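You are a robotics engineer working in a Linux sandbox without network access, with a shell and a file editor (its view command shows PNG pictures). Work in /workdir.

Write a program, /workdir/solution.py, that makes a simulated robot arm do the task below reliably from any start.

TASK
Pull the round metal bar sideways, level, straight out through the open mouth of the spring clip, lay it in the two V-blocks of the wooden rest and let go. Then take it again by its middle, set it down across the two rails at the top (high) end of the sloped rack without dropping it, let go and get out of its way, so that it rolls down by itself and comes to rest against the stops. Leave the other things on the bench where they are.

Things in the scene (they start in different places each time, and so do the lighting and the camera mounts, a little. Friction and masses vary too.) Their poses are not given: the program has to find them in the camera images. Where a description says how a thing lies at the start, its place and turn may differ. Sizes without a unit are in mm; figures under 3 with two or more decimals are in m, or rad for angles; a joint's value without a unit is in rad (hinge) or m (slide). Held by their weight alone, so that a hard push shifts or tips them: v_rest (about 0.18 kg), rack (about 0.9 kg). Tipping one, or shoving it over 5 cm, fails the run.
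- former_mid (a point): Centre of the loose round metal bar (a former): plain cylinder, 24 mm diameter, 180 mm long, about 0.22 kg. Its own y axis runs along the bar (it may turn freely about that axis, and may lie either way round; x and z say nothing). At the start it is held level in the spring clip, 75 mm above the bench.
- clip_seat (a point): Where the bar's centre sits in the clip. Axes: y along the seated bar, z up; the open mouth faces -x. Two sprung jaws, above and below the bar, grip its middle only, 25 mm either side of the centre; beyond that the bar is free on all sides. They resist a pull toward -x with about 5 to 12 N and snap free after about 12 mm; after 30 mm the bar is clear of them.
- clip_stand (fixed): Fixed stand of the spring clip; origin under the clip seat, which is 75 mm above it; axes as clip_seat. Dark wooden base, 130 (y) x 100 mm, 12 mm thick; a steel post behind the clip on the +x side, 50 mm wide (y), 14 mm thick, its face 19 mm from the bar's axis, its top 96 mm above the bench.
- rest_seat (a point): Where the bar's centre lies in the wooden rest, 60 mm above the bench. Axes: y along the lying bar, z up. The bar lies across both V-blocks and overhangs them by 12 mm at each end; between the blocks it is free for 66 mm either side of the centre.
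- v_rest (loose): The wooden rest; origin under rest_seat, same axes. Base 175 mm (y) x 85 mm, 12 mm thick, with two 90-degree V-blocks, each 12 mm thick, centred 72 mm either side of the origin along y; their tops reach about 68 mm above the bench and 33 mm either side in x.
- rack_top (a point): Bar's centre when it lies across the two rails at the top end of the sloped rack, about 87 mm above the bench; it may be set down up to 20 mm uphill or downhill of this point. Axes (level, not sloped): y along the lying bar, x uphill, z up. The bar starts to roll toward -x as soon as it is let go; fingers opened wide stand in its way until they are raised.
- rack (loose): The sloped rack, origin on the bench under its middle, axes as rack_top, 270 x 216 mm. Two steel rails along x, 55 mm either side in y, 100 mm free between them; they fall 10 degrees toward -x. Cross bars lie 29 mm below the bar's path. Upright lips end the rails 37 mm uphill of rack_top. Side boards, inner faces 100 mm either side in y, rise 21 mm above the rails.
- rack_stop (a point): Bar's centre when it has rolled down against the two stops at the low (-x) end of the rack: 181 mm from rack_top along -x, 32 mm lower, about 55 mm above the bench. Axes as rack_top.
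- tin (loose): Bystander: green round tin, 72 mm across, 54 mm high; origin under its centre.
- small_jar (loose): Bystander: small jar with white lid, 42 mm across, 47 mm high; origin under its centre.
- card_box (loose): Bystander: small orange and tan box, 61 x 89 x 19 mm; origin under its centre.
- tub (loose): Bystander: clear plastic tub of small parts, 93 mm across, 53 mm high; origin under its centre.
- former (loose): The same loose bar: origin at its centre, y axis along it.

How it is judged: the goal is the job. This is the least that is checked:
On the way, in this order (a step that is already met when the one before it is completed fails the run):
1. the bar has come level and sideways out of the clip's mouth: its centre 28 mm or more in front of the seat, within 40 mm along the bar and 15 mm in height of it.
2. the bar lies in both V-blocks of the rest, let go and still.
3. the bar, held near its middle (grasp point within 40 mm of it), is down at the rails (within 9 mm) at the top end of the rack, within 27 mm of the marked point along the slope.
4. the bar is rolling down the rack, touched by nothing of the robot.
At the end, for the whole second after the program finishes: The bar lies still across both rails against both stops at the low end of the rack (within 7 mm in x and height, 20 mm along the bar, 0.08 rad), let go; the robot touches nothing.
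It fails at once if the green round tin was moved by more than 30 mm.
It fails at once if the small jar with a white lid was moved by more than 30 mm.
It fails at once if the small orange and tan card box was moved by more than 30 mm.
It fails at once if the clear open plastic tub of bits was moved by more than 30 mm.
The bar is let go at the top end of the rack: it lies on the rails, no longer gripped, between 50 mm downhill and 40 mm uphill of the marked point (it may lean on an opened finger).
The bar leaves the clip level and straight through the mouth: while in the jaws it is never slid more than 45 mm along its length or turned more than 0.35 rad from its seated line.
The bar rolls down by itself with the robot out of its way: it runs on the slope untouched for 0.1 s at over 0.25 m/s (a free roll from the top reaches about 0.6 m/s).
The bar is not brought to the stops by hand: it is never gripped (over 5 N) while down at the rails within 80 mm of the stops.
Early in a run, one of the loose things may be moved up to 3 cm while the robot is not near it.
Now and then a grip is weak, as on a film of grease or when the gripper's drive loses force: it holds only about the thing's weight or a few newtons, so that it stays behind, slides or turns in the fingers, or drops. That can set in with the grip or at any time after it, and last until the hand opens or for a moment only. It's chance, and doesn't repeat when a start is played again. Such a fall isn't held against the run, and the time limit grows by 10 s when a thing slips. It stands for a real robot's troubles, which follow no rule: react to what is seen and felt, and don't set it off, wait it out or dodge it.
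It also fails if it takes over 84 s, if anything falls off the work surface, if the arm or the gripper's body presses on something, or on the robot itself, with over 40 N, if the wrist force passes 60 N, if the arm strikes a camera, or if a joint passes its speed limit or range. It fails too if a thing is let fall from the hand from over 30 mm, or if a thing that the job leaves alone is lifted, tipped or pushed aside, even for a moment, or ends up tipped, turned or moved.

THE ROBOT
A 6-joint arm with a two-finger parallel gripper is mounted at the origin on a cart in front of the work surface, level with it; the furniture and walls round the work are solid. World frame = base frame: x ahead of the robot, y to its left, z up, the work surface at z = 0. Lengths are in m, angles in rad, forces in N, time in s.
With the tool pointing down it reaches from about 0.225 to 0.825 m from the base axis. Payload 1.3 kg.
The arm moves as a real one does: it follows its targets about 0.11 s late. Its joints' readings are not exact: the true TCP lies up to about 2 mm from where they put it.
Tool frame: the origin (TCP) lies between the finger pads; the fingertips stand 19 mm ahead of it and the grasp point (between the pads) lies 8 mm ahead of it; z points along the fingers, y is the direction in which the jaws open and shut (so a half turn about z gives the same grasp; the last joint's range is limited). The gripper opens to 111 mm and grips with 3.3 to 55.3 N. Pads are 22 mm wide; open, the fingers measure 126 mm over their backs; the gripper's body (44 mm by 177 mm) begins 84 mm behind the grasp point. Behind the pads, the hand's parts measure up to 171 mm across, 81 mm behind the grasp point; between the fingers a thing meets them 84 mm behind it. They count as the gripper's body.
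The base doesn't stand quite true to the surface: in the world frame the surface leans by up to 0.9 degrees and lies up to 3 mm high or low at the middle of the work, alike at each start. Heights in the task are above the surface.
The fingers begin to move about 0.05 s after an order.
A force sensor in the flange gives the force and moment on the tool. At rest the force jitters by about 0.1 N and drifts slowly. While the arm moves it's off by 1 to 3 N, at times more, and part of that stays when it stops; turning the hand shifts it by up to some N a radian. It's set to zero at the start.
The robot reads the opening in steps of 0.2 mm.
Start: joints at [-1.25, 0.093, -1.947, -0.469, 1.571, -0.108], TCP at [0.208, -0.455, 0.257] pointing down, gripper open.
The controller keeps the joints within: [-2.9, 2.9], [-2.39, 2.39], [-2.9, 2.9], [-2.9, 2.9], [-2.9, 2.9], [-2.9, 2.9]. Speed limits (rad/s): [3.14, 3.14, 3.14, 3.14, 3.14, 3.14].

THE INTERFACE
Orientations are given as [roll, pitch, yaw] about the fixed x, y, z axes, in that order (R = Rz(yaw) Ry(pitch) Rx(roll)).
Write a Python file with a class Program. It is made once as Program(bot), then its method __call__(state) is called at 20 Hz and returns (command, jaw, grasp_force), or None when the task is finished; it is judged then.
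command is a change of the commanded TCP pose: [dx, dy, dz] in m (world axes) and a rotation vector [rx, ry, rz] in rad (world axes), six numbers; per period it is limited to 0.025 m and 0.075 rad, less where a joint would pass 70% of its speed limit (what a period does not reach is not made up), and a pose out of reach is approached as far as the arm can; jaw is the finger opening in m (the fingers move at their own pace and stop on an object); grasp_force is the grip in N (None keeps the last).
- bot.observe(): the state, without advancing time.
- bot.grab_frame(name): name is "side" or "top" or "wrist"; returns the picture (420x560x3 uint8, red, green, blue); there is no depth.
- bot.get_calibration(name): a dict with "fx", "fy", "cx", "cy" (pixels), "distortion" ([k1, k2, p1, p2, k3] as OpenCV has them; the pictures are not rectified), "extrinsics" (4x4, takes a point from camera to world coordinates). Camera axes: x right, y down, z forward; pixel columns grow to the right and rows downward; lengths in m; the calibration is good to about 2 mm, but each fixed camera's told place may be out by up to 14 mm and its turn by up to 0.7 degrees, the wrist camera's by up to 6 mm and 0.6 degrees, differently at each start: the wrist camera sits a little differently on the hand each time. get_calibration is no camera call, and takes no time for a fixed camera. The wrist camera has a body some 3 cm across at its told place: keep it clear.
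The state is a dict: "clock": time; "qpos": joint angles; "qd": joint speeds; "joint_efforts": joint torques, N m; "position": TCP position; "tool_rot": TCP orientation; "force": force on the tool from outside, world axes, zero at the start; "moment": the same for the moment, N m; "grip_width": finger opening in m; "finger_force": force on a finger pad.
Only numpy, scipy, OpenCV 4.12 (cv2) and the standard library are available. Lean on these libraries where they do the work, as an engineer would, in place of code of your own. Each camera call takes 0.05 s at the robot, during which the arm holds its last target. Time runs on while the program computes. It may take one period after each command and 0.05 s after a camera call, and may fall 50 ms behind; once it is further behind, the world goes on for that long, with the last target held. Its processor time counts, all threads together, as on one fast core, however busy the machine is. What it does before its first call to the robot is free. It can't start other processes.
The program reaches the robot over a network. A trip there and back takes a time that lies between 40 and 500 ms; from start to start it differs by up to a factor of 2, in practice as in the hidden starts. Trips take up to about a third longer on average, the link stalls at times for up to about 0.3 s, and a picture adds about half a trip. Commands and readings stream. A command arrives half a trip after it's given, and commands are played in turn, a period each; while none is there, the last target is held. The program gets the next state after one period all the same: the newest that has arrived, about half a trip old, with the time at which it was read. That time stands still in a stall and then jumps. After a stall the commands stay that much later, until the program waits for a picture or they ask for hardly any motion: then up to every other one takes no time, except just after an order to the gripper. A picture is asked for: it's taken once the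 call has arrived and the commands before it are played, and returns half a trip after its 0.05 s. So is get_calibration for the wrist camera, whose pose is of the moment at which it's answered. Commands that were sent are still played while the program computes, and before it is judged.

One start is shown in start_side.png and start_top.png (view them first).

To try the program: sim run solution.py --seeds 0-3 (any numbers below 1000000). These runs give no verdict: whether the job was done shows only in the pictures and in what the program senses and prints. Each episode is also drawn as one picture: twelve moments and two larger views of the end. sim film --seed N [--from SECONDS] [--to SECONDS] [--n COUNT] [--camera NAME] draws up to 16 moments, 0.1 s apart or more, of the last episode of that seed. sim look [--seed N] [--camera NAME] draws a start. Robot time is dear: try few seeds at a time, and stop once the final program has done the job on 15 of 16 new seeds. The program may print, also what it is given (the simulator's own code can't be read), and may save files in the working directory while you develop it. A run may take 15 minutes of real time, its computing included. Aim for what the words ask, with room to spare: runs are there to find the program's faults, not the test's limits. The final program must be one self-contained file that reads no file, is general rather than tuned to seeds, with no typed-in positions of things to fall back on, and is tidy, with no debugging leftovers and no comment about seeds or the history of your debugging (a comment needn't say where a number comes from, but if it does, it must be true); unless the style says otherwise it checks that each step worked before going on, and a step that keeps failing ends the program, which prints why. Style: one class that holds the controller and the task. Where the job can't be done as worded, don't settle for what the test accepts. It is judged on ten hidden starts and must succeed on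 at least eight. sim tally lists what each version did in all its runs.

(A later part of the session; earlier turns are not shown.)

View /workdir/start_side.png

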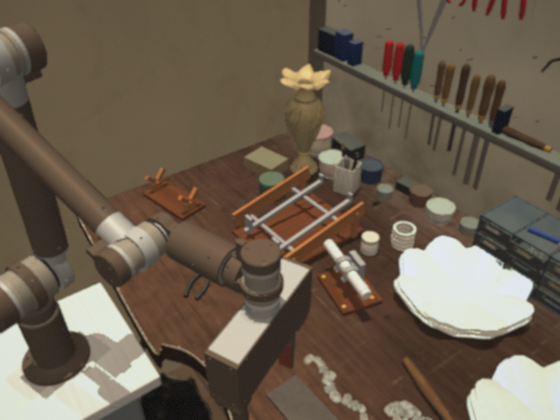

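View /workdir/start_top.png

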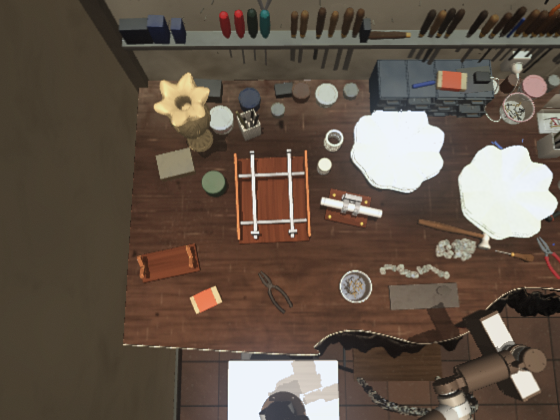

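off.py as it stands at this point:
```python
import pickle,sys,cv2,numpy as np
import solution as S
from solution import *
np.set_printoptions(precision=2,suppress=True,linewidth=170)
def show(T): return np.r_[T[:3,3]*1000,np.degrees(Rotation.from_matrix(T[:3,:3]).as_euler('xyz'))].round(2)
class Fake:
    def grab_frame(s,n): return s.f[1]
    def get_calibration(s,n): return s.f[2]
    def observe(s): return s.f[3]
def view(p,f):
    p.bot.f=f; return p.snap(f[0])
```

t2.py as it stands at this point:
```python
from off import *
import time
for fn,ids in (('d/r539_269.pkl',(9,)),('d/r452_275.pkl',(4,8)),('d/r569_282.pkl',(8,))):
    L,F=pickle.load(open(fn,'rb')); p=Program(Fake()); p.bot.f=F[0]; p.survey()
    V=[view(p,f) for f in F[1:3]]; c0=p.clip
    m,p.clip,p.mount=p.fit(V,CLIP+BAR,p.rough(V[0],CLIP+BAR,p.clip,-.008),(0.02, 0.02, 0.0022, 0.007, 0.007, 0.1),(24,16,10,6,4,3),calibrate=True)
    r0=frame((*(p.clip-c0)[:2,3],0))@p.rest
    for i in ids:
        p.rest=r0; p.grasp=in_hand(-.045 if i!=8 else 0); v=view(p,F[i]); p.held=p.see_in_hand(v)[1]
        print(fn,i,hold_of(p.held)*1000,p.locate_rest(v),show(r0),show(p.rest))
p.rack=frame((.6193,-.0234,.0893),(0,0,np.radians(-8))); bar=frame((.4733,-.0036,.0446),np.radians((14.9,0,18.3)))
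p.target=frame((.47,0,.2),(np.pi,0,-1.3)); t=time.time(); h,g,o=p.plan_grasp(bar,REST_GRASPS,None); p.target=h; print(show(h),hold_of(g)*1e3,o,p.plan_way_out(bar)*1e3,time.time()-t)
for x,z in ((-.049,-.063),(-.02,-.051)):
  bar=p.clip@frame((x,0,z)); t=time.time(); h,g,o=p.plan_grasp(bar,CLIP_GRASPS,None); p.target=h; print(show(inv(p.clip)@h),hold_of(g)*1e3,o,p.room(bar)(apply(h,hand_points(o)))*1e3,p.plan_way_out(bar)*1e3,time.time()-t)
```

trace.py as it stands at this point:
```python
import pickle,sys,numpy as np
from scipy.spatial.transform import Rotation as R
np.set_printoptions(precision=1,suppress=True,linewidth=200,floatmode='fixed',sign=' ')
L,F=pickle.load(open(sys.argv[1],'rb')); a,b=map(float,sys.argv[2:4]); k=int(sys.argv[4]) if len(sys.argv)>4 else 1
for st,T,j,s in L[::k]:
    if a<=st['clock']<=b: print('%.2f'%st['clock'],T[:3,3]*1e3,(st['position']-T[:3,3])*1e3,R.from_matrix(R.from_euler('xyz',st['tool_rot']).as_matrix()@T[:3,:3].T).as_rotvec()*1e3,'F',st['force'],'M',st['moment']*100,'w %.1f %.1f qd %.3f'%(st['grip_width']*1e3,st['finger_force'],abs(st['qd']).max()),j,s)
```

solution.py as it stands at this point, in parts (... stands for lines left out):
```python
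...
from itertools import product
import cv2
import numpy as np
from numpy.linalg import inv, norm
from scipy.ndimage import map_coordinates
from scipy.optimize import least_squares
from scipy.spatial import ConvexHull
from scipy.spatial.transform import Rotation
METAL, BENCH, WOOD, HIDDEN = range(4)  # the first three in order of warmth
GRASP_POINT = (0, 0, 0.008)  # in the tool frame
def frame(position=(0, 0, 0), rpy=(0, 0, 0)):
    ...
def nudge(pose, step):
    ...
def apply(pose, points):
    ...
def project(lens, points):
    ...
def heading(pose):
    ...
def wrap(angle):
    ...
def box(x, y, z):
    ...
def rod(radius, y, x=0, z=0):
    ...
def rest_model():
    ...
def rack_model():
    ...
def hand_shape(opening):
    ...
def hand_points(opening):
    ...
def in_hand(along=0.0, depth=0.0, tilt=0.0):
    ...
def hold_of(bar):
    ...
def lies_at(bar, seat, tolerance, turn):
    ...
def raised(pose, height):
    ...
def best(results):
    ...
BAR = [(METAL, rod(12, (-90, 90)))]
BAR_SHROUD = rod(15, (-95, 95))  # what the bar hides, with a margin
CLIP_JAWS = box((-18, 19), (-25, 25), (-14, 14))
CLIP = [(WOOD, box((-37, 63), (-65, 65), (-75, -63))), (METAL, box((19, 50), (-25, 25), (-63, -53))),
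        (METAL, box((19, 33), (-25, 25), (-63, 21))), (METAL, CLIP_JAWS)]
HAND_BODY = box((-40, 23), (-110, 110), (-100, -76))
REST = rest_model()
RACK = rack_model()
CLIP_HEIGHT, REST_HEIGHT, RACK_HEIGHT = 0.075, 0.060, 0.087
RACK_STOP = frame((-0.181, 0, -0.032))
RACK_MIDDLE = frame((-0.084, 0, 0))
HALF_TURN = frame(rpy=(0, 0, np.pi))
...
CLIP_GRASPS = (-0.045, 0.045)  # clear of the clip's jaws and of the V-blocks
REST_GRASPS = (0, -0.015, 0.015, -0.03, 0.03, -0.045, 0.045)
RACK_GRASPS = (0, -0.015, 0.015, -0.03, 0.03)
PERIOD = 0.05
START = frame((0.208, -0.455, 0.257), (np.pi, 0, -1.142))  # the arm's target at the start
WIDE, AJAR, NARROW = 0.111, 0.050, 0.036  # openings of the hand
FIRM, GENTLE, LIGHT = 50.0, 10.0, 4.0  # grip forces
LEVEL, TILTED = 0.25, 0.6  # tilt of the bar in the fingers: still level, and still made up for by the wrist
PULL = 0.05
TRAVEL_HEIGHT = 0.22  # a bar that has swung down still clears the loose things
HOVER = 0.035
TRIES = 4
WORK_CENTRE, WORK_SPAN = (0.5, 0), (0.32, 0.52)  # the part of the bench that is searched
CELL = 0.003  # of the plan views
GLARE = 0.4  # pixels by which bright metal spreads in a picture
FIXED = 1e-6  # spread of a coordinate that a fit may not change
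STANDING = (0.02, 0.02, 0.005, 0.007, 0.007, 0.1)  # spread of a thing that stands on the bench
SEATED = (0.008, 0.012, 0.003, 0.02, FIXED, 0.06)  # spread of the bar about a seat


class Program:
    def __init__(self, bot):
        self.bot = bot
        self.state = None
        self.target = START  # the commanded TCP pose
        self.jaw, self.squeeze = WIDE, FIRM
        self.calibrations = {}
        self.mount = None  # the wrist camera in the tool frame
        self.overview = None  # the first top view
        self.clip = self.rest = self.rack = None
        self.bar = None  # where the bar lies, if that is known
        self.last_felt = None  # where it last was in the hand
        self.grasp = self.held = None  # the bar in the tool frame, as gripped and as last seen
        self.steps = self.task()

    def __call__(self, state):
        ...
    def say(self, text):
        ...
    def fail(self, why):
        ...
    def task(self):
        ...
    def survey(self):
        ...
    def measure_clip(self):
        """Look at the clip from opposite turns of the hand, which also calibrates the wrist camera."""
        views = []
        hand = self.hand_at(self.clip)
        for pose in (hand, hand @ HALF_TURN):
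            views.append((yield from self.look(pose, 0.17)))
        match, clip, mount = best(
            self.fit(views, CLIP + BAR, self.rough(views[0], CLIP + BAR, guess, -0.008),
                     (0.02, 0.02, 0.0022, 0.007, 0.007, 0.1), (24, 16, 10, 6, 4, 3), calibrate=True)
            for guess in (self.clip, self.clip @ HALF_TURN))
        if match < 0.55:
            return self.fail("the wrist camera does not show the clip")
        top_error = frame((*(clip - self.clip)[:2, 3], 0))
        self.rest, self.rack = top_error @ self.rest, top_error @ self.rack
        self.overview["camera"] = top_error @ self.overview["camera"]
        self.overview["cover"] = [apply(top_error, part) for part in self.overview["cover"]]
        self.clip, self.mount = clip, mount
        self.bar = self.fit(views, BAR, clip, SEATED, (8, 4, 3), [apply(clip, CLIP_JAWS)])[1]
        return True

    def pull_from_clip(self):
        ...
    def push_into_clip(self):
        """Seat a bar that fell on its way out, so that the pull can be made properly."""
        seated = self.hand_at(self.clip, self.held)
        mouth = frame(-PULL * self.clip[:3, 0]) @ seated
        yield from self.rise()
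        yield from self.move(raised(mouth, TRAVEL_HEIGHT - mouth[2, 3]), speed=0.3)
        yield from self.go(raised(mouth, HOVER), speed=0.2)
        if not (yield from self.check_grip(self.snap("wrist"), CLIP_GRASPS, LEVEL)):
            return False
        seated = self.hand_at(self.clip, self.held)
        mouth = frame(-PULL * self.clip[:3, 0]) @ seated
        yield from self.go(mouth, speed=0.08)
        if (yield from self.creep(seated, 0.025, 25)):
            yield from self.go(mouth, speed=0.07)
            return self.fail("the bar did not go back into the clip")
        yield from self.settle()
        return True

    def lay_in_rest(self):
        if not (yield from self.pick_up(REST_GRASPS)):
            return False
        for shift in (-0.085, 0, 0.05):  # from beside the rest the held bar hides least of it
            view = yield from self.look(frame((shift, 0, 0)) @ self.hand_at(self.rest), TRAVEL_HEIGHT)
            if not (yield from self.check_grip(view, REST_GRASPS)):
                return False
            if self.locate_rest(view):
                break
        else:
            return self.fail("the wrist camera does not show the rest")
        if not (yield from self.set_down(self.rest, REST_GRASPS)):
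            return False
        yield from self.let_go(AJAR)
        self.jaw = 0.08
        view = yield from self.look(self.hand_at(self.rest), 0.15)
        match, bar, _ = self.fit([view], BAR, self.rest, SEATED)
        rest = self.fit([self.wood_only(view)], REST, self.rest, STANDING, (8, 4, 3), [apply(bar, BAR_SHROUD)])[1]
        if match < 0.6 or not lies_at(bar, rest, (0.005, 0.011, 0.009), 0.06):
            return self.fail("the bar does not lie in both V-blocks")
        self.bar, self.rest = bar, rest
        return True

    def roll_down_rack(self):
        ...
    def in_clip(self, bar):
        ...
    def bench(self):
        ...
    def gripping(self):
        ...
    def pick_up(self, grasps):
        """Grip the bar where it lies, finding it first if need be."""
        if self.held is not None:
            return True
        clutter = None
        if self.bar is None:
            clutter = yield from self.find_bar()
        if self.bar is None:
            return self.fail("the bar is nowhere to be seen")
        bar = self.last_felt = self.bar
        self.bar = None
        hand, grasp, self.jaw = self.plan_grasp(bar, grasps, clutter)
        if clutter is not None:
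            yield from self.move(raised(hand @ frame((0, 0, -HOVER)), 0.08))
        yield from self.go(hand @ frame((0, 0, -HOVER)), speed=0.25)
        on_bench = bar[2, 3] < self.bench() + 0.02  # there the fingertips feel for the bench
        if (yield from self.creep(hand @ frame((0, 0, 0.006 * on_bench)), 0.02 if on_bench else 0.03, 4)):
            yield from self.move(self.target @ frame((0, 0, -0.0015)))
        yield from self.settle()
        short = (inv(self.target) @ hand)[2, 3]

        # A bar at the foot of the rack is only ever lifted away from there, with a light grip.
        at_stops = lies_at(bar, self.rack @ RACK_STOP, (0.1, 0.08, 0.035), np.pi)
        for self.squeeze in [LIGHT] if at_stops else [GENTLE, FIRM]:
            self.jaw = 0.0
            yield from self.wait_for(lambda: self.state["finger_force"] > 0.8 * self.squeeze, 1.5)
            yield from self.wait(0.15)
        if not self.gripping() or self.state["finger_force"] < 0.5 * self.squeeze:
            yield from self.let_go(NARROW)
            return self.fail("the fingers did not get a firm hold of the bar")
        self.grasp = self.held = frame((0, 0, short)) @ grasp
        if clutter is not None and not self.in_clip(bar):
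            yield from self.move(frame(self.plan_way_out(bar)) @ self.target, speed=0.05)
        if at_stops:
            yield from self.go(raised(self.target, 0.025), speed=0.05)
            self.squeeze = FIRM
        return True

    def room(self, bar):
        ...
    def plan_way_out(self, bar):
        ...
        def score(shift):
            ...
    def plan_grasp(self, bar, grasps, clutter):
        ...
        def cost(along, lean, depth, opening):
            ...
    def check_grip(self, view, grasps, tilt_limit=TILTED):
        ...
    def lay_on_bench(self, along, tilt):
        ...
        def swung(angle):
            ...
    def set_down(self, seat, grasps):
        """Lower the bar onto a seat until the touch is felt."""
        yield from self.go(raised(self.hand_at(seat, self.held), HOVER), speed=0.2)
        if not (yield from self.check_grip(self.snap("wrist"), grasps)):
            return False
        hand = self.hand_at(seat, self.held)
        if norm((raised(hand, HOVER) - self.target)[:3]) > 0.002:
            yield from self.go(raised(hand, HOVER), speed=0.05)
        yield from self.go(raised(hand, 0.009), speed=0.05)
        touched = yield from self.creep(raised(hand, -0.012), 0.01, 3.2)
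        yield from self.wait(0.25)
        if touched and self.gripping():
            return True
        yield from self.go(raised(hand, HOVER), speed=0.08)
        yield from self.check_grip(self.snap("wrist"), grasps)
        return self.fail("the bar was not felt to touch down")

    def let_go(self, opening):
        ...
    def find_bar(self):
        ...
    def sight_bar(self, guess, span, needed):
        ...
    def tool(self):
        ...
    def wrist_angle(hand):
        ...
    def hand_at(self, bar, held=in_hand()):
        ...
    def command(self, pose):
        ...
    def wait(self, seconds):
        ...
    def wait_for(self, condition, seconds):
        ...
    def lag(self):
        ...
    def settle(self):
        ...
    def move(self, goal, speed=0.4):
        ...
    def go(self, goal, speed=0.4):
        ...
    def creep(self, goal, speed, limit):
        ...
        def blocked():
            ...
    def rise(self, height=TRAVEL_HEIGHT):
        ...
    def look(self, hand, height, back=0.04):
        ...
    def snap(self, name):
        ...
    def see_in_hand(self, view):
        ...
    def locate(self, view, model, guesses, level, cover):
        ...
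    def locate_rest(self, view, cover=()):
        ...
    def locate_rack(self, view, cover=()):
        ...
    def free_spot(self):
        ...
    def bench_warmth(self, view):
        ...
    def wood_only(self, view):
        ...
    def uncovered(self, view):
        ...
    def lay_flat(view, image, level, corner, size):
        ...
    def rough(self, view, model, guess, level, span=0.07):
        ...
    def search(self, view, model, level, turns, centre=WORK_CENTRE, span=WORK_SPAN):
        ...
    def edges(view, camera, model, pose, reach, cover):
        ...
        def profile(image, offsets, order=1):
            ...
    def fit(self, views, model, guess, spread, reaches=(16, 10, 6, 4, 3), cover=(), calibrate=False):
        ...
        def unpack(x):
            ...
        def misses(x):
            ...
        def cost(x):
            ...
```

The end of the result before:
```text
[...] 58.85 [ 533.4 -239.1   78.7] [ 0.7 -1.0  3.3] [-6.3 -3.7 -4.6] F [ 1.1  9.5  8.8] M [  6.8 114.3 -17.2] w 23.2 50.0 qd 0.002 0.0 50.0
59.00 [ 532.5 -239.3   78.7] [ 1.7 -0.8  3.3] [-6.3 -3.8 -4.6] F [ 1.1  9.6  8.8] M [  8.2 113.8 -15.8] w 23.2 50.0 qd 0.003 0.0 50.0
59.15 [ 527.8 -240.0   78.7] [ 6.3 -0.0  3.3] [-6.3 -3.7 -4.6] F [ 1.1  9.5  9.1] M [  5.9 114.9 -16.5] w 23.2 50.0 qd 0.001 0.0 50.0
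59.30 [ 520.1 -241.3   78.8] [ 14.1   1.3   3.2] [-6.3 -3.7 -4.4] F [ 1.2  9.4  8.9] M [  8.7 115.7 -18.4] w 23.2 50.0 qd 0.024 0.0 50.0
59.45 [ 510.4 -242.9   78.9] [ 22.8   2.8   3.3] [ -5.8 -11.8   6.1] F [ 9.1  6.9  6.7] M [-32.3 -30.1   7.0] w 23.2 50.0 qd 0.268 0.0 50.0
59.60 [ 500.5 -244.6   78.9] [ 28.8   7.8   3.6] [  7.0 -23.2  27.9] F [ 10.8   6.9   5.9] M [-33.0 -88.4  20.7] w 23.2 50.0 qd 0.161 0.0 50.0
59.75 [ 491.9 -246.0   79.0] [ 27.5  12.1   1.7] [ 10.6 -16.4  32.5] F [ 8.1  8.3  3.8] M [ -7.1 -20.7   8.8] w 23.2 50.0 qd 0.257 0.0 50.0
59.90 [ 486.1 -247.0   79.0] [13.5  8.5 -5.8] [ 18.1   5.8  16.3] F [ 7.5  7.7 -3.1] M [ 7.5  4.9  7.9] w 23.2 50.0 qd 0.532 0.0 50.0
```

```bash
cd /workdir; python3 - <<'E'
s=open('solution.py').read()
def rep(a,b,n=1):
    global s
    assert s.count(a)==n,(a,s.count(a)); s=s.replace(a,b)
def cut(a,b,new):
    global s
    i=s.index(a); j=s.index(b,i); s=s[:i]+new+s[j:]
rep("STANDING = (0.02, 0.02, 0.005,","STANDING = (0.02, 0.02, 0.002,")
rep("""-0.008),
                     (0.02, 0.02, 0.0022, 0.007, 0.007, 0.1), (24""","""-0.008), STANDING,
                     (24""")
rep("raised(hand, 0.009)","raised(hand, 0.012)")
rep("""        if (yield from self.creep(hand @ frame((0, 0, 0.006 * on_bench)), 0.02 if on_bench else 0.03, 4)):
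""","""        touched = yield from self.creep(hand @ frame((0, 0, 0.007 * on_bench)), 0.02 if on_bench else 0.03, 4)
        if touched or on_bench:
""")
rep("""            self.jaw = 0.0
            yield from self.wait_for""","""            self.jaw = 0.0
            if self.squeeze == FIRM and (touched or on_bench):  # fingertips that rest on something can't squeeze
                yield from self.move(raised(self.target, 0.003))
            yield from self.wait_for""")
rep("seated = self.hand_at(self.clip, self.held)","seated = self.hand_at(self.clip_seat, self.held)",2)
rep("""[apply(clip, CLIP_JAWS)])[1]
""","""[apply(clip, CLIP_JAWS)])[1]
        self.clip_seat = raised(clip, (self.bar - clip)[2, 3])
""")
rep("self.clip = self.rest = self.rack = None","self.clip = self.clip_seat = self.rest = self.rack = None")
open('solution.py','w').write(s)
E
(cat solution.py tail.py; echo MODE=None) > dev.py; sim run dev.py --seeds 11-16 > out.txt; grep -v -e 'done:' -e 'plan ' out.txt
```

```text
seed 11: ran (40.68 s, 1.21 s of it while the program computed)
  peaks (forces smoothed over 0.04 s; joint_speed as a share of its limit): {'wrist_N': 6.38, 'joint_speed': 0.45}
  printed:
    d/r461_231.pkl
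       7.4 fit measure_clip 5 [89 39] [ 473.2 -268.1   74.1    0.1    0.6  -16.4] [ 2.7 -2.9 -0.9  0.1  0.6  0.3]
       7.4 fit measure_clip 1 [100] [ 472.  -272.    76.1    0.6    0.6  -16.4] [-0.  -4.1  2.   0.6  0.  -0. ]
       10.1 creep False [-0.1  0.2  0.6]
       12.9 fit see_in_hand 1 [95] [ 423.9 -257.6   78.4    0.8    0.6  -16.4] [-0.1 -0.   1.3  0.2  0.  -0. ]
       16.9 fit see_in_hand 1 [99] [412.3 240.7 215.2   0.5  -0.  -11.7] [-0.1 -0.   0.8  0.6  0.  -0.1]
       16.9 fit locate 7 [71 71] [508.5 211.6  57.7   0.    0.  167.2] [-1.5 -2.9 -2.3  0.   0.   0.5]
       19.0 fit see_in_hand 1 [100] [508.5 211.5  94.1   0.5  -0.  -13. ] [-0.1 -0.   0.8  0.5  0.  -0.1]
       21.3 creep True [ 0.7  0.4 14.7]
       23.7 fit lay_in_rest 1 [100] [508.7 211.2  59.2   0.    0.  167.5] [-0.2  0.3  1.5  0.  -0.   0.3]
       23.7 fit lay_in_rest 7 [98] [509.3 212.7  57.5   0.    0.1 167.4] [-0.5 -1.2 -0.1  0.   0.   0.2]
       26.5 creep False [-0.1  0.4  0.6]
       30.8 fit see_in_hand 1 [94] [600.4 -63.2 215.1   0.1  -0.    3.4] [-0.2 -0.3  0.5  0.1 -0.   0. ]
       30.8 fit locate 11 [76 76 27 27] [685.5 -30.8  89.8  -0.1   0.    2.7] [-4.   3.   2.8 -0.1  0.   1. ]
       32.5 fit see_in_hand 1 [99] [685.5 -30.7 125.2  -0.1  -0.    2.6] [-0.1 -0.2 -0.4 -0.1 -0.  -0.1]
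       35.2 creep True [ 1.1  0.1 12.1]
       38.3 fit roll_down_rack 1 [82] [503.3 -40.3  55.9   0.1   0.    2.7] [-1.4 -0.9 -1.9  0.2  0.  -0. ]
       39.3 fit roll_down_rack 1 [83] [503.4 -40.2  55.9   0.    0.    2.7] [-1.4 -0.9 -1.8  0.2  0.  -0. ]
seed 12: ran (74.3 s, 2.22 s of it while the program computed)
  peaks (forces smoothed over 0.04 s; joint_speed as a share of its limit): {'wrist_N': 24.56, 'joint_speed': 0.77}
  printed:
    d/r413_239.pkl
       8.6 fit measure_clip 5 [94 48] [408.2 283.5  74.6  -0.1   0.3 -11.3] [-0.  -0.9 -0.4 -0.1  0.3  0.8]
       8.6 fit measure_clip 1 [100] [408.1 282.7  76.9  -0.2   0.3 -11.3] [ 0.  -0.9  2.3 -0.1 -0.  -0. ]
       11.4 creep False [-0.   0.3  0.5]
    [ 14.0 s] the bar has turned or slid in the fingers
       14.0 fit see_in_hand 1 [90 94 82 68 72 62 19 39 52 63 99 37 12 14] [358.6 290.1  64.6  16.1  -0.3 168.7] [-0.3  1.4  2.1 -4.1 -0.  -0. ]
       19.3 finger force 9.8 width 23.4
       23.9 creep True [ 1.4  1.  11.5]
       29.1 fit sight_bar 1 [100 100 100 100 100 100 100 100 100] [535.3 303.9  16.4   0.2   0.   -0.3] [ 0.1  0.6  1.4  0.2  0.  -0.3]
       33.5 creep True [0.1 0.8 1.9]
       way out [0. 0. 5.]
       40.6 fit see_in_hand 1 [100] [359.1 293.6 114.2   0.1  -0.4 168.3] [ 0.1 -0.   1.5  0.   0.  -0.4]
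       43.9 creep False [ 1.  -0.4  1. ]
       45.9 fit see_in_hand 1 [100] [359.2 293.5  79.2   0.3  -0.3 168.3] [ 0.  -0.   1.5  0.2  0.  -0.4]
       50.2 fit see_in_hand 1 [97] [ 393.3 -249.3  219.3   -0.3   -0.   164.6] [ 0.   0.   1.3 -0.3 -0.  -0.4]
       50.2 fit locate 7 [87 87] [ 509.3 -242.9   58.9    0.     0.   -13.5] [ 3.  -4.1 -1.1  0.   0.   1.4]
       52.1 fit see_in_hand 1 [100] [ 509.3 -242.8   96.1    0.1    0.   166. ] [ 0.1 -0.   1.5  0.2  0.  -0.4]
       54.1 creep True [ 1.1 -0.4 18.6]
       56.4 fit lay_in_rest 1 [100] [ 510.1 -243.8   64.7    0.3    0.   -14. ] [ 1.  -0.6  5.8  0.2  0.  -0.4]
       56.4 fit lay_in_rest 7 [92] [ 510.5 -244.    61.4    0.1   -0.1  -14. ] [ 1.4 -0.8  2.5  0.1 -0.1 -0.4]
       59.2 creep False [-0.1  0.3  0.5]
       63.7 fit see_in_hand 1 [90 92 94 76 77 70 18 65 95 94 89 93  9 17] [628.1  84.  219.6  -3.7  -0.  173.8] [-0.4 -4.8  3.3 36.4  0.  -0.1]
       63.7 fit locate 11 [74 75 25 24] [710.8  40.9  93.3  -0.1  -0.   -7.1] [-3.5 -3.4  6.3 -0.1 -0.  -1.3]
       65.8 fit see_in_hand 1 [95] [711.2  40.6 130.    0.3   0.1 173. ] [-0.4  0.4  0.8  0.1 -0.   0.1]
       68.6 creep True [ 1.3  0.3 11.6]
       71.9 fit roll_down_rack 1 [82] [527.3  63.3  60.1  -0.2  -0.   -7.1] [-3.9 -0.5 -1.1 -0.1  0.   0.1]
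       72.9 fit roll_down_rack 1 [82] [527.3  63.9  60.1  -0.2  -0.   -7.1] [-3.9  0.1 -1.1 -0.1  0.   0. ]
seed 13: ran (45.86 s, 1.12 s of it while the program computed)
  peaks (forces smoothed over 0.04 s; joint_speed as a share of its limit): {'wrist_N': 6.91, 'joint_speed': 0.42}
  printed:
    d/r575_278.pkl
       8.9 fit measure_clip 5 [89 41] [559.  331.3  74.6  -0.2   0.3  -8.5] [-5.6  1.1 -0.4 -0.2  0.3  0.1]
       8.9 fit measure_clip 1 [98] [559.7 334.9  76.7  -0.5   0.3  -8.5] [ 0.1  3.6  2.1 -0.3 -0.  -0. ]
       11.4 creep False [-0.2  0.5  0.6]
       14.2 fit see_in_hand 1 [100] [511.5 342.   79.2   1.3  -0.4 171.4] [-1.1 -0.   1.7  0.9 -0.   0.1]
       18.9 fit see_in_hand 1 [100] [ 520.9 -288.5  215.3    0.6   -0.   160.5] [-1.  -0.   0.8  0.6 -0.   0.1]
       18.9 fit locate 7 [89 89] [ 612.6 -287.7   59.3    0.    -0.   -17.2] [ 2.6 -0.5 -0.7  0.  -0.   0.6]
       20.6 fit see_in_hand 1 [100] [ 613.7 -288.    96.     0.6    0.1  162.8] [-1.  -0.   0.8  0.6 -0.   0.1]
       22.7 creep True [ 1.1 -0.3 19.4]
       25.3 fit lay_in_rest 1 [100] [ 614.7 -289.5   64.8    0.3   -0.   -17.3] [ 2.5 -1.1  5.5  0.3  0.  -0.1]
       25.3 fit lay_in_rest 7 [91] [ 615.  -289.4   61.4    0.1   -0.1  -17.3] [ 2.7 -0.9  2.1  0.1 -0.  -0.1]
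       27.9 creep False [-0.   0.3  0.6]
       33.6 fit see_in_hand 1 [85 86 94 73 77 61 12 83 83 86 84 38 16 16] [594.5  44.5 214.7   3.6  -0.  172.8] [-0.9 -1.2  0.   3.6 -0.   0.2]
       33.6 fit locate 11 [24 23 69 69] [701.4 -32.2  91.9   0.    0.1  -7.4] [-3.6 -1.8  4.9  0.   0.1 -0.4]
       35.7 fit see_in_hand 1 [86 87 72 57 68 49 12 23 56 87 88 49 30 12] [700.1 -48.2 127.8   2.8  -0.2 172.6] [ -0.9   0.8   0.1 -17.2   0.    0.1]
       40.1 creep True [ 1.   0.4 12.1]
       43.5 fit roll_down_rack 1 [81] [518.6  -9.   59.1  -0.2   0.1  -7.3] [-3.1 -0.6 -1.2 -0.2  0.   0.1]
       44.5 fit roll_down_rack 1 [81] [518.6  -9.4  59.1  -0.1   0.1  -7.4] [-3.1 -1.  -1.3 -0.2  0.   0. ]
seed 14: ran (44.86 s, 1.38 s of it while the program computed)
  peaks (forces smoothed over 0.04 s; joint_speed as a share of its limit): {'wrist_N': 6.17, 'joint_speed': 0.43}
  printed:
    d/r542_212.pkl
       9.1 fit measure_clip 5 [86 46] [541.8 285.5  74.1  -0.2   0.5  12.1] [-1.4  1.4 -0.9 -0.2  0.5 -0.4]
       9.1 fit measure_clip 1 [99] [541.9 284.7  76.2  -0.4   0.5  12.1] [ 0.  -0.8  2.  -0.2 -0.  -0. ]
       12.0 creep False [-0.1  0.4  0.6]
       14.8 fit see_in_hand 1 [96] [ 493.1  274.6   76.8    0.5   -0.5 -168. ] [-0.2 -0.2 -0.3 -0.  -0.  -0.1]
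       18.4 fit see_in_hand 1 [97] [ 456.3 -143.5  214.6    0.4    0.  -172.2] [-0.  -0.2  0.1  0.4  0.  -0.1]
       18.4 fit locate 7 [92 91] [ 554.6 -224.9   60.6   -0.    -0.1    7.4] [ 0.5 -0.7  0.6 -0.  -0.1 -0.6]
       20.5 fit see_in_hand 1 [100] [ 554.4 -225.1   96.3    0.4    0.1 -172.9] [-0.2 -0.2  0.   0.3  0.  -0.2]
       22.7 creep True [ 0.9 -0.6 16.4]
       25.7 fit lay_in_rest 1 [100] [ 555.4 -226.2   63.7    0.2   -0.1    7. ] [ 0.7 -1.4  3.1  0.2  0.  -0.4]
       25.7 fit lay_in_rest 7 [91] [ 555.6 -225.3   60.8    0.    -0.1    7. ] [ 1.  -0.5  0.2  0.  -0.  -0.3]
       28.2 creep False [-0.1  0.3  0.6]
       32.5 fit see_in_hand 1 [92 91 92 85 79 71 39 95 95 92 89 66 18 18] [ 566.7   38.2  217.1   -1.5    0.1 -176.8] [-0.  -2.2  1.  38.6 -0.   0. ]
       32.5 fit locate 11 [80 80 30 31] [638.5  19.6  91.6  -0.1   0.    2.3] [-2.8 -2.2  4.6 -0.1  0.  -1.1]
       34.5 fit see_in_hand 1 [97] [ 638.6   19.1  127.9    0.1    0.  -177.6] [ 0.   0.3  0.4 -0.   0.   0.1]
       37.2 creep True [ 1.3  0.7 11.3]
       41.5 fit roll_down_rack 1 [83] [454.2  11.2  57.7  -0.1   0.    2.3] [-3.5 -1.  -2.1 -0.1 -0.  -0. ]
       43.5 fit roll_down_rack 1 [83] [454.2  11.2  57.7  -0.1   0.    2.3] [-3.5 -1.  -2.  -0.1 -0.  -0. ]
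seed 15: ran (40.35 s, 1.22 s of it while the program computed)
  peaks (forces smoothed over 0.04 s; joint_speed as a share of its limit): {'wrist_N': 6.45, 'joint_speed': 0.44}
  printed:
    d/r536_315.pkl
       7.2 fit measure_clip 5 [90 40] [ 531.2 -275.9   75.     0.     0.3  -15.9] [-6.2 -0.9  0.   0.   0.3 -0.9]
       7.2 fit measure_clip 1 [98] [ 529.8 -280.8   77.5    0.4    0.3  -15.9] [-0.  -5.2  2.5  0.3 -0.   0. ]
       10.0 creep False [-0.1  0.2  0.5]
       12.6 fit see_in_hand 1 [100] [ 481.8 -267.    79.6    1.     0.3  -16.1] [ 0.2 -0.   1.3  0.7  0.  -0.3]
       17.0 fit see_in_hand 1 [100] [411.9 314.7 215.2   0.8  -0.   -6.4] [ 0.2 -0.   0.8  0.9  0.  -0.3]
       17.0 fit locate 7 [83 83] [488.7 283.8  58.3  -0.   -0.   -5.3] [-0.9  1.3 -1.7 -0.  -0.   0.5]
       18.8 fit see_in_hand 1 [99] [488.7 284.3  95.    0.7  -0.   -5.6] [ 0.2 -0.   1.   0.7  0.  -0.3]
       21.1 creep True [ 1.1  0.6 15.1]
       23.3 fit lay_in_rest 1 [100] [488.4 284.   59.5  -0.2  -0.   -5.1] [-0.3  0.1  1.2 -0.2  0.   0.3]
       23.3 fit lay_in_rest 7 [96] [488.8 287.1  57.7  -0.1  -0.1  -5.1] [-0.2  3.3 -0.5 -0.1 -0.   0.3]
       26.2 creep False [-0.1  0.3  0.5]
       30.6 fit see_in_hand 1 [96] [578.6 -26.9 214.8   0.1   0.   -0.1] [-0.   0.3  0.3  0.1  0.  -0.1]
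       30.6 fit locate 11 [29 29 74 74] [678.4   3.6  91.2  -0.4   0.2   0.8] [-3.3  3.   4.2 -0.4  0.2  0.8]
       32.3 fit see_in_hand 1 [97] [678.3   4.  127.4  -0.3   0.2   0.7] [-0.1  0.3  0.5 -0.  -0.  -0.1]
       35.1 creep True [ 1.4  0.5 11.3]
       38.0 fit roll_down_rack 1 [82] [495.2   0.5  57.1  -0.3   0.2   0.7] [-2.1 -0.3 -2.7  0.1  0.  -0.1]
       39.0 fit roll_down_rack 1 [82] [495.4   0.3  57.1  -0.3   0.2   0.7] [-1.9 -0.4 -2.7  0.1  0.  -0.1]
seed 16: ran (45.51 s, 1.77 s of it while the program computed)
  peaks (forces smoothed over 0.04 s; joint_speed as a share of its limit): {'wrist_N': 6.4, 'joint_speed': 0.42}
  printed:
    d/r425_314.pkl
       8.9 fit measure_clip 5 [88 40] [431.9 275.3  74.3  -0.2   0.5  -5.6] [-0.8  2.8 -0.7 -0.2  0.5  0.3]
       8.9 fit measure_clip 1 [100] [432.4 280.5  76.3  -0.8   0.5  -5.6] [-0.   5.2  2.  -0.6 -0.  -0. ]
       11.6 creep False [-0.2  0.5  0.6]
       13.2 finger force 50.0 width 23.2
       14.4 fit see_in_hand 1 [100] [383.8 285.4  78.5   1.9  -0.5 175. ] [-1.1 -0.   1.3  1.2 -0.   0.7]
       18.9 fit see_in_hand 1 [90 91 91 91 81 91 18 78 78 87 81 53 10 21] [ 433.6 -323.1  216.7    2.    -0.  -166.8] [-1.3 -9.9  2.3  2.  -0.   0.6]
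       18.9 fit locate 7 [81 80] [ 516.5 -270.8   58.8    0.     0.    11.9] [ 0.2 -0.4 -1.2  0.   0.  -0.6]
       21.7 fit see_in_hand 1 [100] [ 517.5 -270.2   96.1    1.1   -0.  -167.5] [-1.1 -0.   1.6  1.1 -0.   0.6]
       23.6 creep True [-0.8 -3.1 19.1]
       25.9 fit lay_in_rest 1 [97] [ 515.6 -272.3   64.4    0.3    0.    11.9] [-1.2 -1.3  5.5  0.3 -0.   0. ]
       25.9 fit lay_in_rest 7 [90] [ 515.5 -271.3   61.4   -0.    -0.    12. ] [-1.  -0.3  2.6 -0.  -0.1  0.1]
       28.4 creep False [-0.1  0.3  0.6]
       32.7 fit see_in_hand 1 [97] [609.3 -45.2 215.6   0.4  -0.  174. ] [-0.6  0.2  1.2  0.5 -0.   0. ]
       32.7 fit locate 11 [72 72 29 30] [688.2 -83.6  94.   -0.    0.1  -6.2] [-2.2  0.4  7.  -0.   0.1 -0.4]
       34.5 fit see_in_hand 1 [97] [688.7 -84.2 130.6  -0.   -0.1 174. ] [-0.5  0.3  0.7 -0.   0.   0.2]
       37.4 creep True [ 1.3  0.4 10.7]
       41.6 fit roll_down_rack 1 [82] [505.4 -65.2  60.1  -0.2   0.1  -6.2] [-2.6 -1.4 -2.4 -0.2 -0.  -0.1]
       44.2 fit roll_down_rack 1 [82] [505.4 -65.2  60.1  -0.2   0.1  -6.2] [-2.7 -1.3 -2.4 -0.2 -0.  -0.1]
seed 11 drawn, picture: /workdir/pics/film_22_11.png
seed 12 drawn, picture: /workdir/pics/film_22_12.png
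seed 13 drawn, picture: /workdir/pics/film_22_13.png
seed 14 drawn, picture: /workdir/pics/film_22_14.png
seed 15 drawn, picture: /workdir/pics/film_22_15.png
seed 16 drawn, picture: /workdir/pics/film_22_16.png
6 run
```

```bash
cd /workdir; cat > t2.py <<'E'
from off import *
I=[]
oe=Program.edges
def prep(fn):
    L,F=pickle.load(open(fn,'rb')); p=Program(Fake()); p.bot.f=F[0]; p.survey()
    V=[view(p,f) for f in F[1:3]]
    m,p.clip,p.mount=p.fit(V,CLIP+BAR,p.rough(V[0],CLIP+BAR,p.clip,-.008),STANDING,(24,16,10,6,4,3),calibrate=True)
    return p,L,F
for fn,ts,rk,al in (('d/r575_278.pkl',(33.2,35.3),(701.4,-32.2,91.9,-7.4),0),('d/r542_212.pkl',(32.2,),(638.5,19.6,91.6,2.3),0),('d/r413_239.pkl',(63.4,),(710.8,40.9,93.3,-7.1),0),('d/r425_314.pkl',(18.6,),(688,-83,94,-6),.045),('d/r413_239.pkl',(13.7,),(710.8,40.9,93.3,-7.1),.045)):
    p,L,F=prep(fn); p.rack=frame(np.array(rk[:3])/1e3,(0,0,np.radians(rk[3])))
    for t in ts:
        f=min(F,key=lambda f:abs(f[3]['clock']-t)); v=view(p,f); p.grasp=in_hand(al,-.002)
        rec=[]
        def ed(*a):
            r=oe(*a); rec.append((a,r)); return r
        Program.edges=staticmethod(ed); m,h=p.see_in_hand(v); Program.edges=staticmethod(oe)
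        print(fn,t,m,hold_of(h)*1e3)
        a,(P,n,d,k)=rec[1]; q=project(v['lens'],apply(inv(a[1])@a[3],P)); r=d-(q*n).sum(1)
        im=cv2.resize(cv2.undistort(f[1],v['lens'],f[2]['distortion'])[...,::-1],None,fx=3,fy=3)
        for u,e,nn in zip(q,r,n): cv2.circle(im,tuple(((u+nn*e)*3+1).astype(int)),2,(0,255,0) if abs(e)<1.3 else (0,0,255),-1)
        I.append(im[0:1080,660:1020])
cv2.imwrite('m.png',np.hstack(I))
L,F=pickle.load(open('d/r413_239.pkl','rb'))
print(sorted([(round(abs(l[0]['qd']).max(),2),round(l[0]['clock'],2),abs(l[0]['qd']).argmax()) for l in L])[-5:])
E
python3 t2.py; python3 trace.py d/r413_239.pkl 11.8 15 2
```

View /workdir/m.png

View /workdir/pics/film_22_12.png

```text
d/r575_278.pkl 33.2 0.9459459459459459 [-0. -2. -0.]
d/r575_278.pkl 35.3 0.8602150537634409 [-0. -2. -0.]
d/r542_212.pkl 32.2 0.9726027397260274 [-0. -2. -0.]
d/r413_239.pkl 63.4 0.9436619718309859 [-0. -2. -0.]
d/r425_314.pkl 18.6 0.9043062200956937 [45. -2. -0.]
d/r413_239.pkl 13.7 0.5353535353535354 [ 37.04  -2.   232.8 ]
[(np.float64(1.34), 6.27, np.int64(5)), (np.float64(1.34), 6.42, np.int64(5)), (np.float64(1.34), 6.47, np.int64(5)), (np.float64(1.35), 6.32, np.int64(5)), (np.float64(1.35), 6.37, np.int64(5))]
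11.85 [ 399.3  238.6   83.0] [-0.0  0.3  0.6] [ 0.2 -0.2 -0.0] F [-0.3  0.8  0.4] M [-2.0 -4.3  1.0] w 45.7 0.0 qd 0.002 0.0 10.0
11.96 [ 399.3  238.6   83.0] [-0.0  0.3  0.6] [ 0.2 -0.2 -0.1] F [-0.4  0.9  0.5] M [-3.7 -2.7  1.3] w 30.3 0.0 qd 0.002 0.0 10.0
12.05 [ 399.3  238.6   83.0] [ 0.1  0.2  0.6] [-0.2 -0.5 -0.6] F [-0.3  0.6  0.2] M [-6.3 -1.9 -0.5] w 23.6 10.0 qd 0.024 0.0 10.0
12.16 [ 399.3  238.6   83.0] [ 0.1  0.2  0.6] [-0.2 -0.5 -0.4] F [ 0.0  0.6  0.2] M [-3.3 -5.6  2.1] w 23.6 10.0 qd 0.020 0.0 50.0
12.25 [ 399.3  238.6   83.0] [ 0.1  0.2  0.6] [-0.1 -0.6 -0.5] F [-0.4  0.4  0.2] M [-4.4 -6.1 -0.3] w 23.2 50.2 qd 0.031 0.0 50.0
12.35 [ 399.3  238.6   83.0] [ 0.1  0.2  0.6] [-0.1 -0.5 -0.4] F [-0.0  0.8  0.1] M [-5.4 -6.0  0.2] w 23.2 50.0 qd 0.009 0.0 50.0
12.46 [ 398.4  238.7   83.0] [ 1.0 -0.0  0.6] [-0.2 -0.5 -0.4] F [-0.2  0.6  0.3] M [-2.4 -6.8  1.3] w 23.2 50.0 qd 0.001 0.0 50.0
12.55 [ 395.7  239.3   83.0] [ 3.6 -0.5  0.6] [-0.2 -0.5 -0.4] F [-0.2  0.7  0.1] M [-3.7 -9.2  0.3] w 23.2 50.0 qd 0.002 0.0 50.0
12.65 [ 391.5  240.1   83.0] [ 7.7 -1.4  0.5] [ 0.2 -1.0 -0.6] F [ 0.7  1.2  0.4] M [  3.8 -21.6  -0.3] w 23.2 50.0 qd 0.030 0.0 50.0
12.76 [ 386.0  241.2   83.1] [12.4 -3.1  0.2] [-0.8 -2.8 -4.5] F [ 2.4  1.3  1.6] M [  4.5 -58.6  -6.3] w 23.2 50.0 qd 0.080 0.0 50.0
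12.85 [ 379.7  242.5   83.1] [16.9 -4.8 -0.4] [-4.2 -4.7 -8.7] F [ 4.8  0.3  2.3] M [  -8.2 -103.5  -16.9] w 23.2 50.0 qd 0.096 0.0 50.0
12.88 [ 373.1  243.8   83.2] [22.5 -6.2 -0.4] [-4.9 -4.8 -8.9] F [ 5.2  0.5  2.7] M [ -18.5 -101.3  -17.0] w 23.2 50.0 qd 0.106 0.0 50.0
13.05 [ 366.5  245.1   83.2] [10.4 -0.5 -5.1] [  7.9  23.6  18.6] F [-1.4  2.1 -2.7] M [ 16.6  20.6   5.9] w 23.2 50.0 qd 0.360 0.0 50.0
13.15 [ 360.6  246.3   83.2] [15.2 -3.3 -3.3] [-5.6  9.6 13.1] F [-0.0  1.7 -2.8] M [-4.1 -1.4  3.4] w 23.2 50.0 qd 0.178 0.0 50.0
13.25 [ 355.7  247.3   83.3] [17.6 -6.3 -1.6] [-8.1  2.5 -6.4] F [ 1.5 -1.2 -2.2] M [-37.3 -13.6   1.5] w 23.2 50.0 qd 0.505 0.0 50.0
13.35 [ 352.3  248.0   83.3] [13.9 -3.4 -0.7] [-2.9  2.5  7.3] F [ 0.3  1.3 -2.6] M [-12.2   3.9   6.1] w 23.2 50.0 qd 0.281 0.0 50.0
13.45 [ 350.5  248.3   83.3] [ 9.9 -2.1 -0.1] [-2.0  1.2  3.8] F [-0.2  1.1 -2.6] M [-13.2   0.1   2.3] w 23.2 50.0 qd 0.106 0.0 50.0
13.55 [ 350.2  248.4   83.3] [ 5.4 -0.9  0.2] [-1.2  0.5  2.8] F [-0.5  0.8 -2.3] M [-13.8  -0.3   2.5] w 23.2 50.0 qd 0.085 0.0 50.0
13.65 [ 350.2  248.4   83.3] [ 2.0 -0.2  0.4] [-0.8  0.3  2.0] F [-0.6  0.8 -2.3] M [-13.4   2.1   3.0] w 23.2 50.0 qd 0.054 0.0 50.0
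13.75 [ 350.2  248.4   83.3] [ 0.3  0.2  0.5] [-0.4  0.1  1.3] F [-0.0  1.0 -2.2] M [-13.9   1.6   3.1] w 23.2 50.0 qd 0.022 0.0 50.0
13.85 [ 350.2  248.4   83.9] [-0.0  0.2 -0.0] [-0.3 -0.2  0.7] F [-0.0  0.9 -2.1] M [-13.3   0.4   2.9] w 23.2 50.0 qd 0.006 0.0 50.0
14.49 [ 350.2  248.4   88.3] [-0.1  0.3 -4.4] [ 0.0 -0.1 -0.0] F [-0.2  0.8 -2.3] M [-13.8  -0.4   3.1] w 23.2 50.0 qd 0.001 0.0 50.0
14.60 [ 350.2  248.4   96.8] [ -0.1   0.2 -12.5] [ 0.4 -0.8 -0.1] F [-0.3  1.0 -2.9] M [-19.1   5.3   4.2] w 23.2 50.0 qd 0.057 0.0 50.0
14.69 [ 350.2  248.4  109.2] [ -0.7  -0.7 -22.0] [-0.0  0.0 -1.7] F [ 0.1  1.6 -2.7] M [-12.5  -3.9   3.5] w 23.2 50.0 qd 0.261 0.0 50.0
14.79 [ 350.2  248.4  124.6] [ -3.0  -2.6 -32.2] [-4.3  6.7 -2.8] F [-0.4  0.8 -3.4] M [-22.4   1.6   2.3] w 23.2 50.0 qd 0.375 0.0 50.0
14.89 [ 350.2  248.4  142.5] [ -2.6  -2.2 -38.6] [-2.6  5.4 -2.8] F [-1.2  1.1 -2.4] M [-13.0  -1.4   1.2] w 23.2 50.0 qd 0.528 0.0 50.0
15.00 [ 350.2  248.4  161.8] [ -2.8  -2.1 -42.3] [-2.5  5.8 -2.6] F [-0.8  0.7 -3.5] M [-13.1  -0.8   3.6] w 23.2 50.0 qd 0.654 0.0 50.0
```

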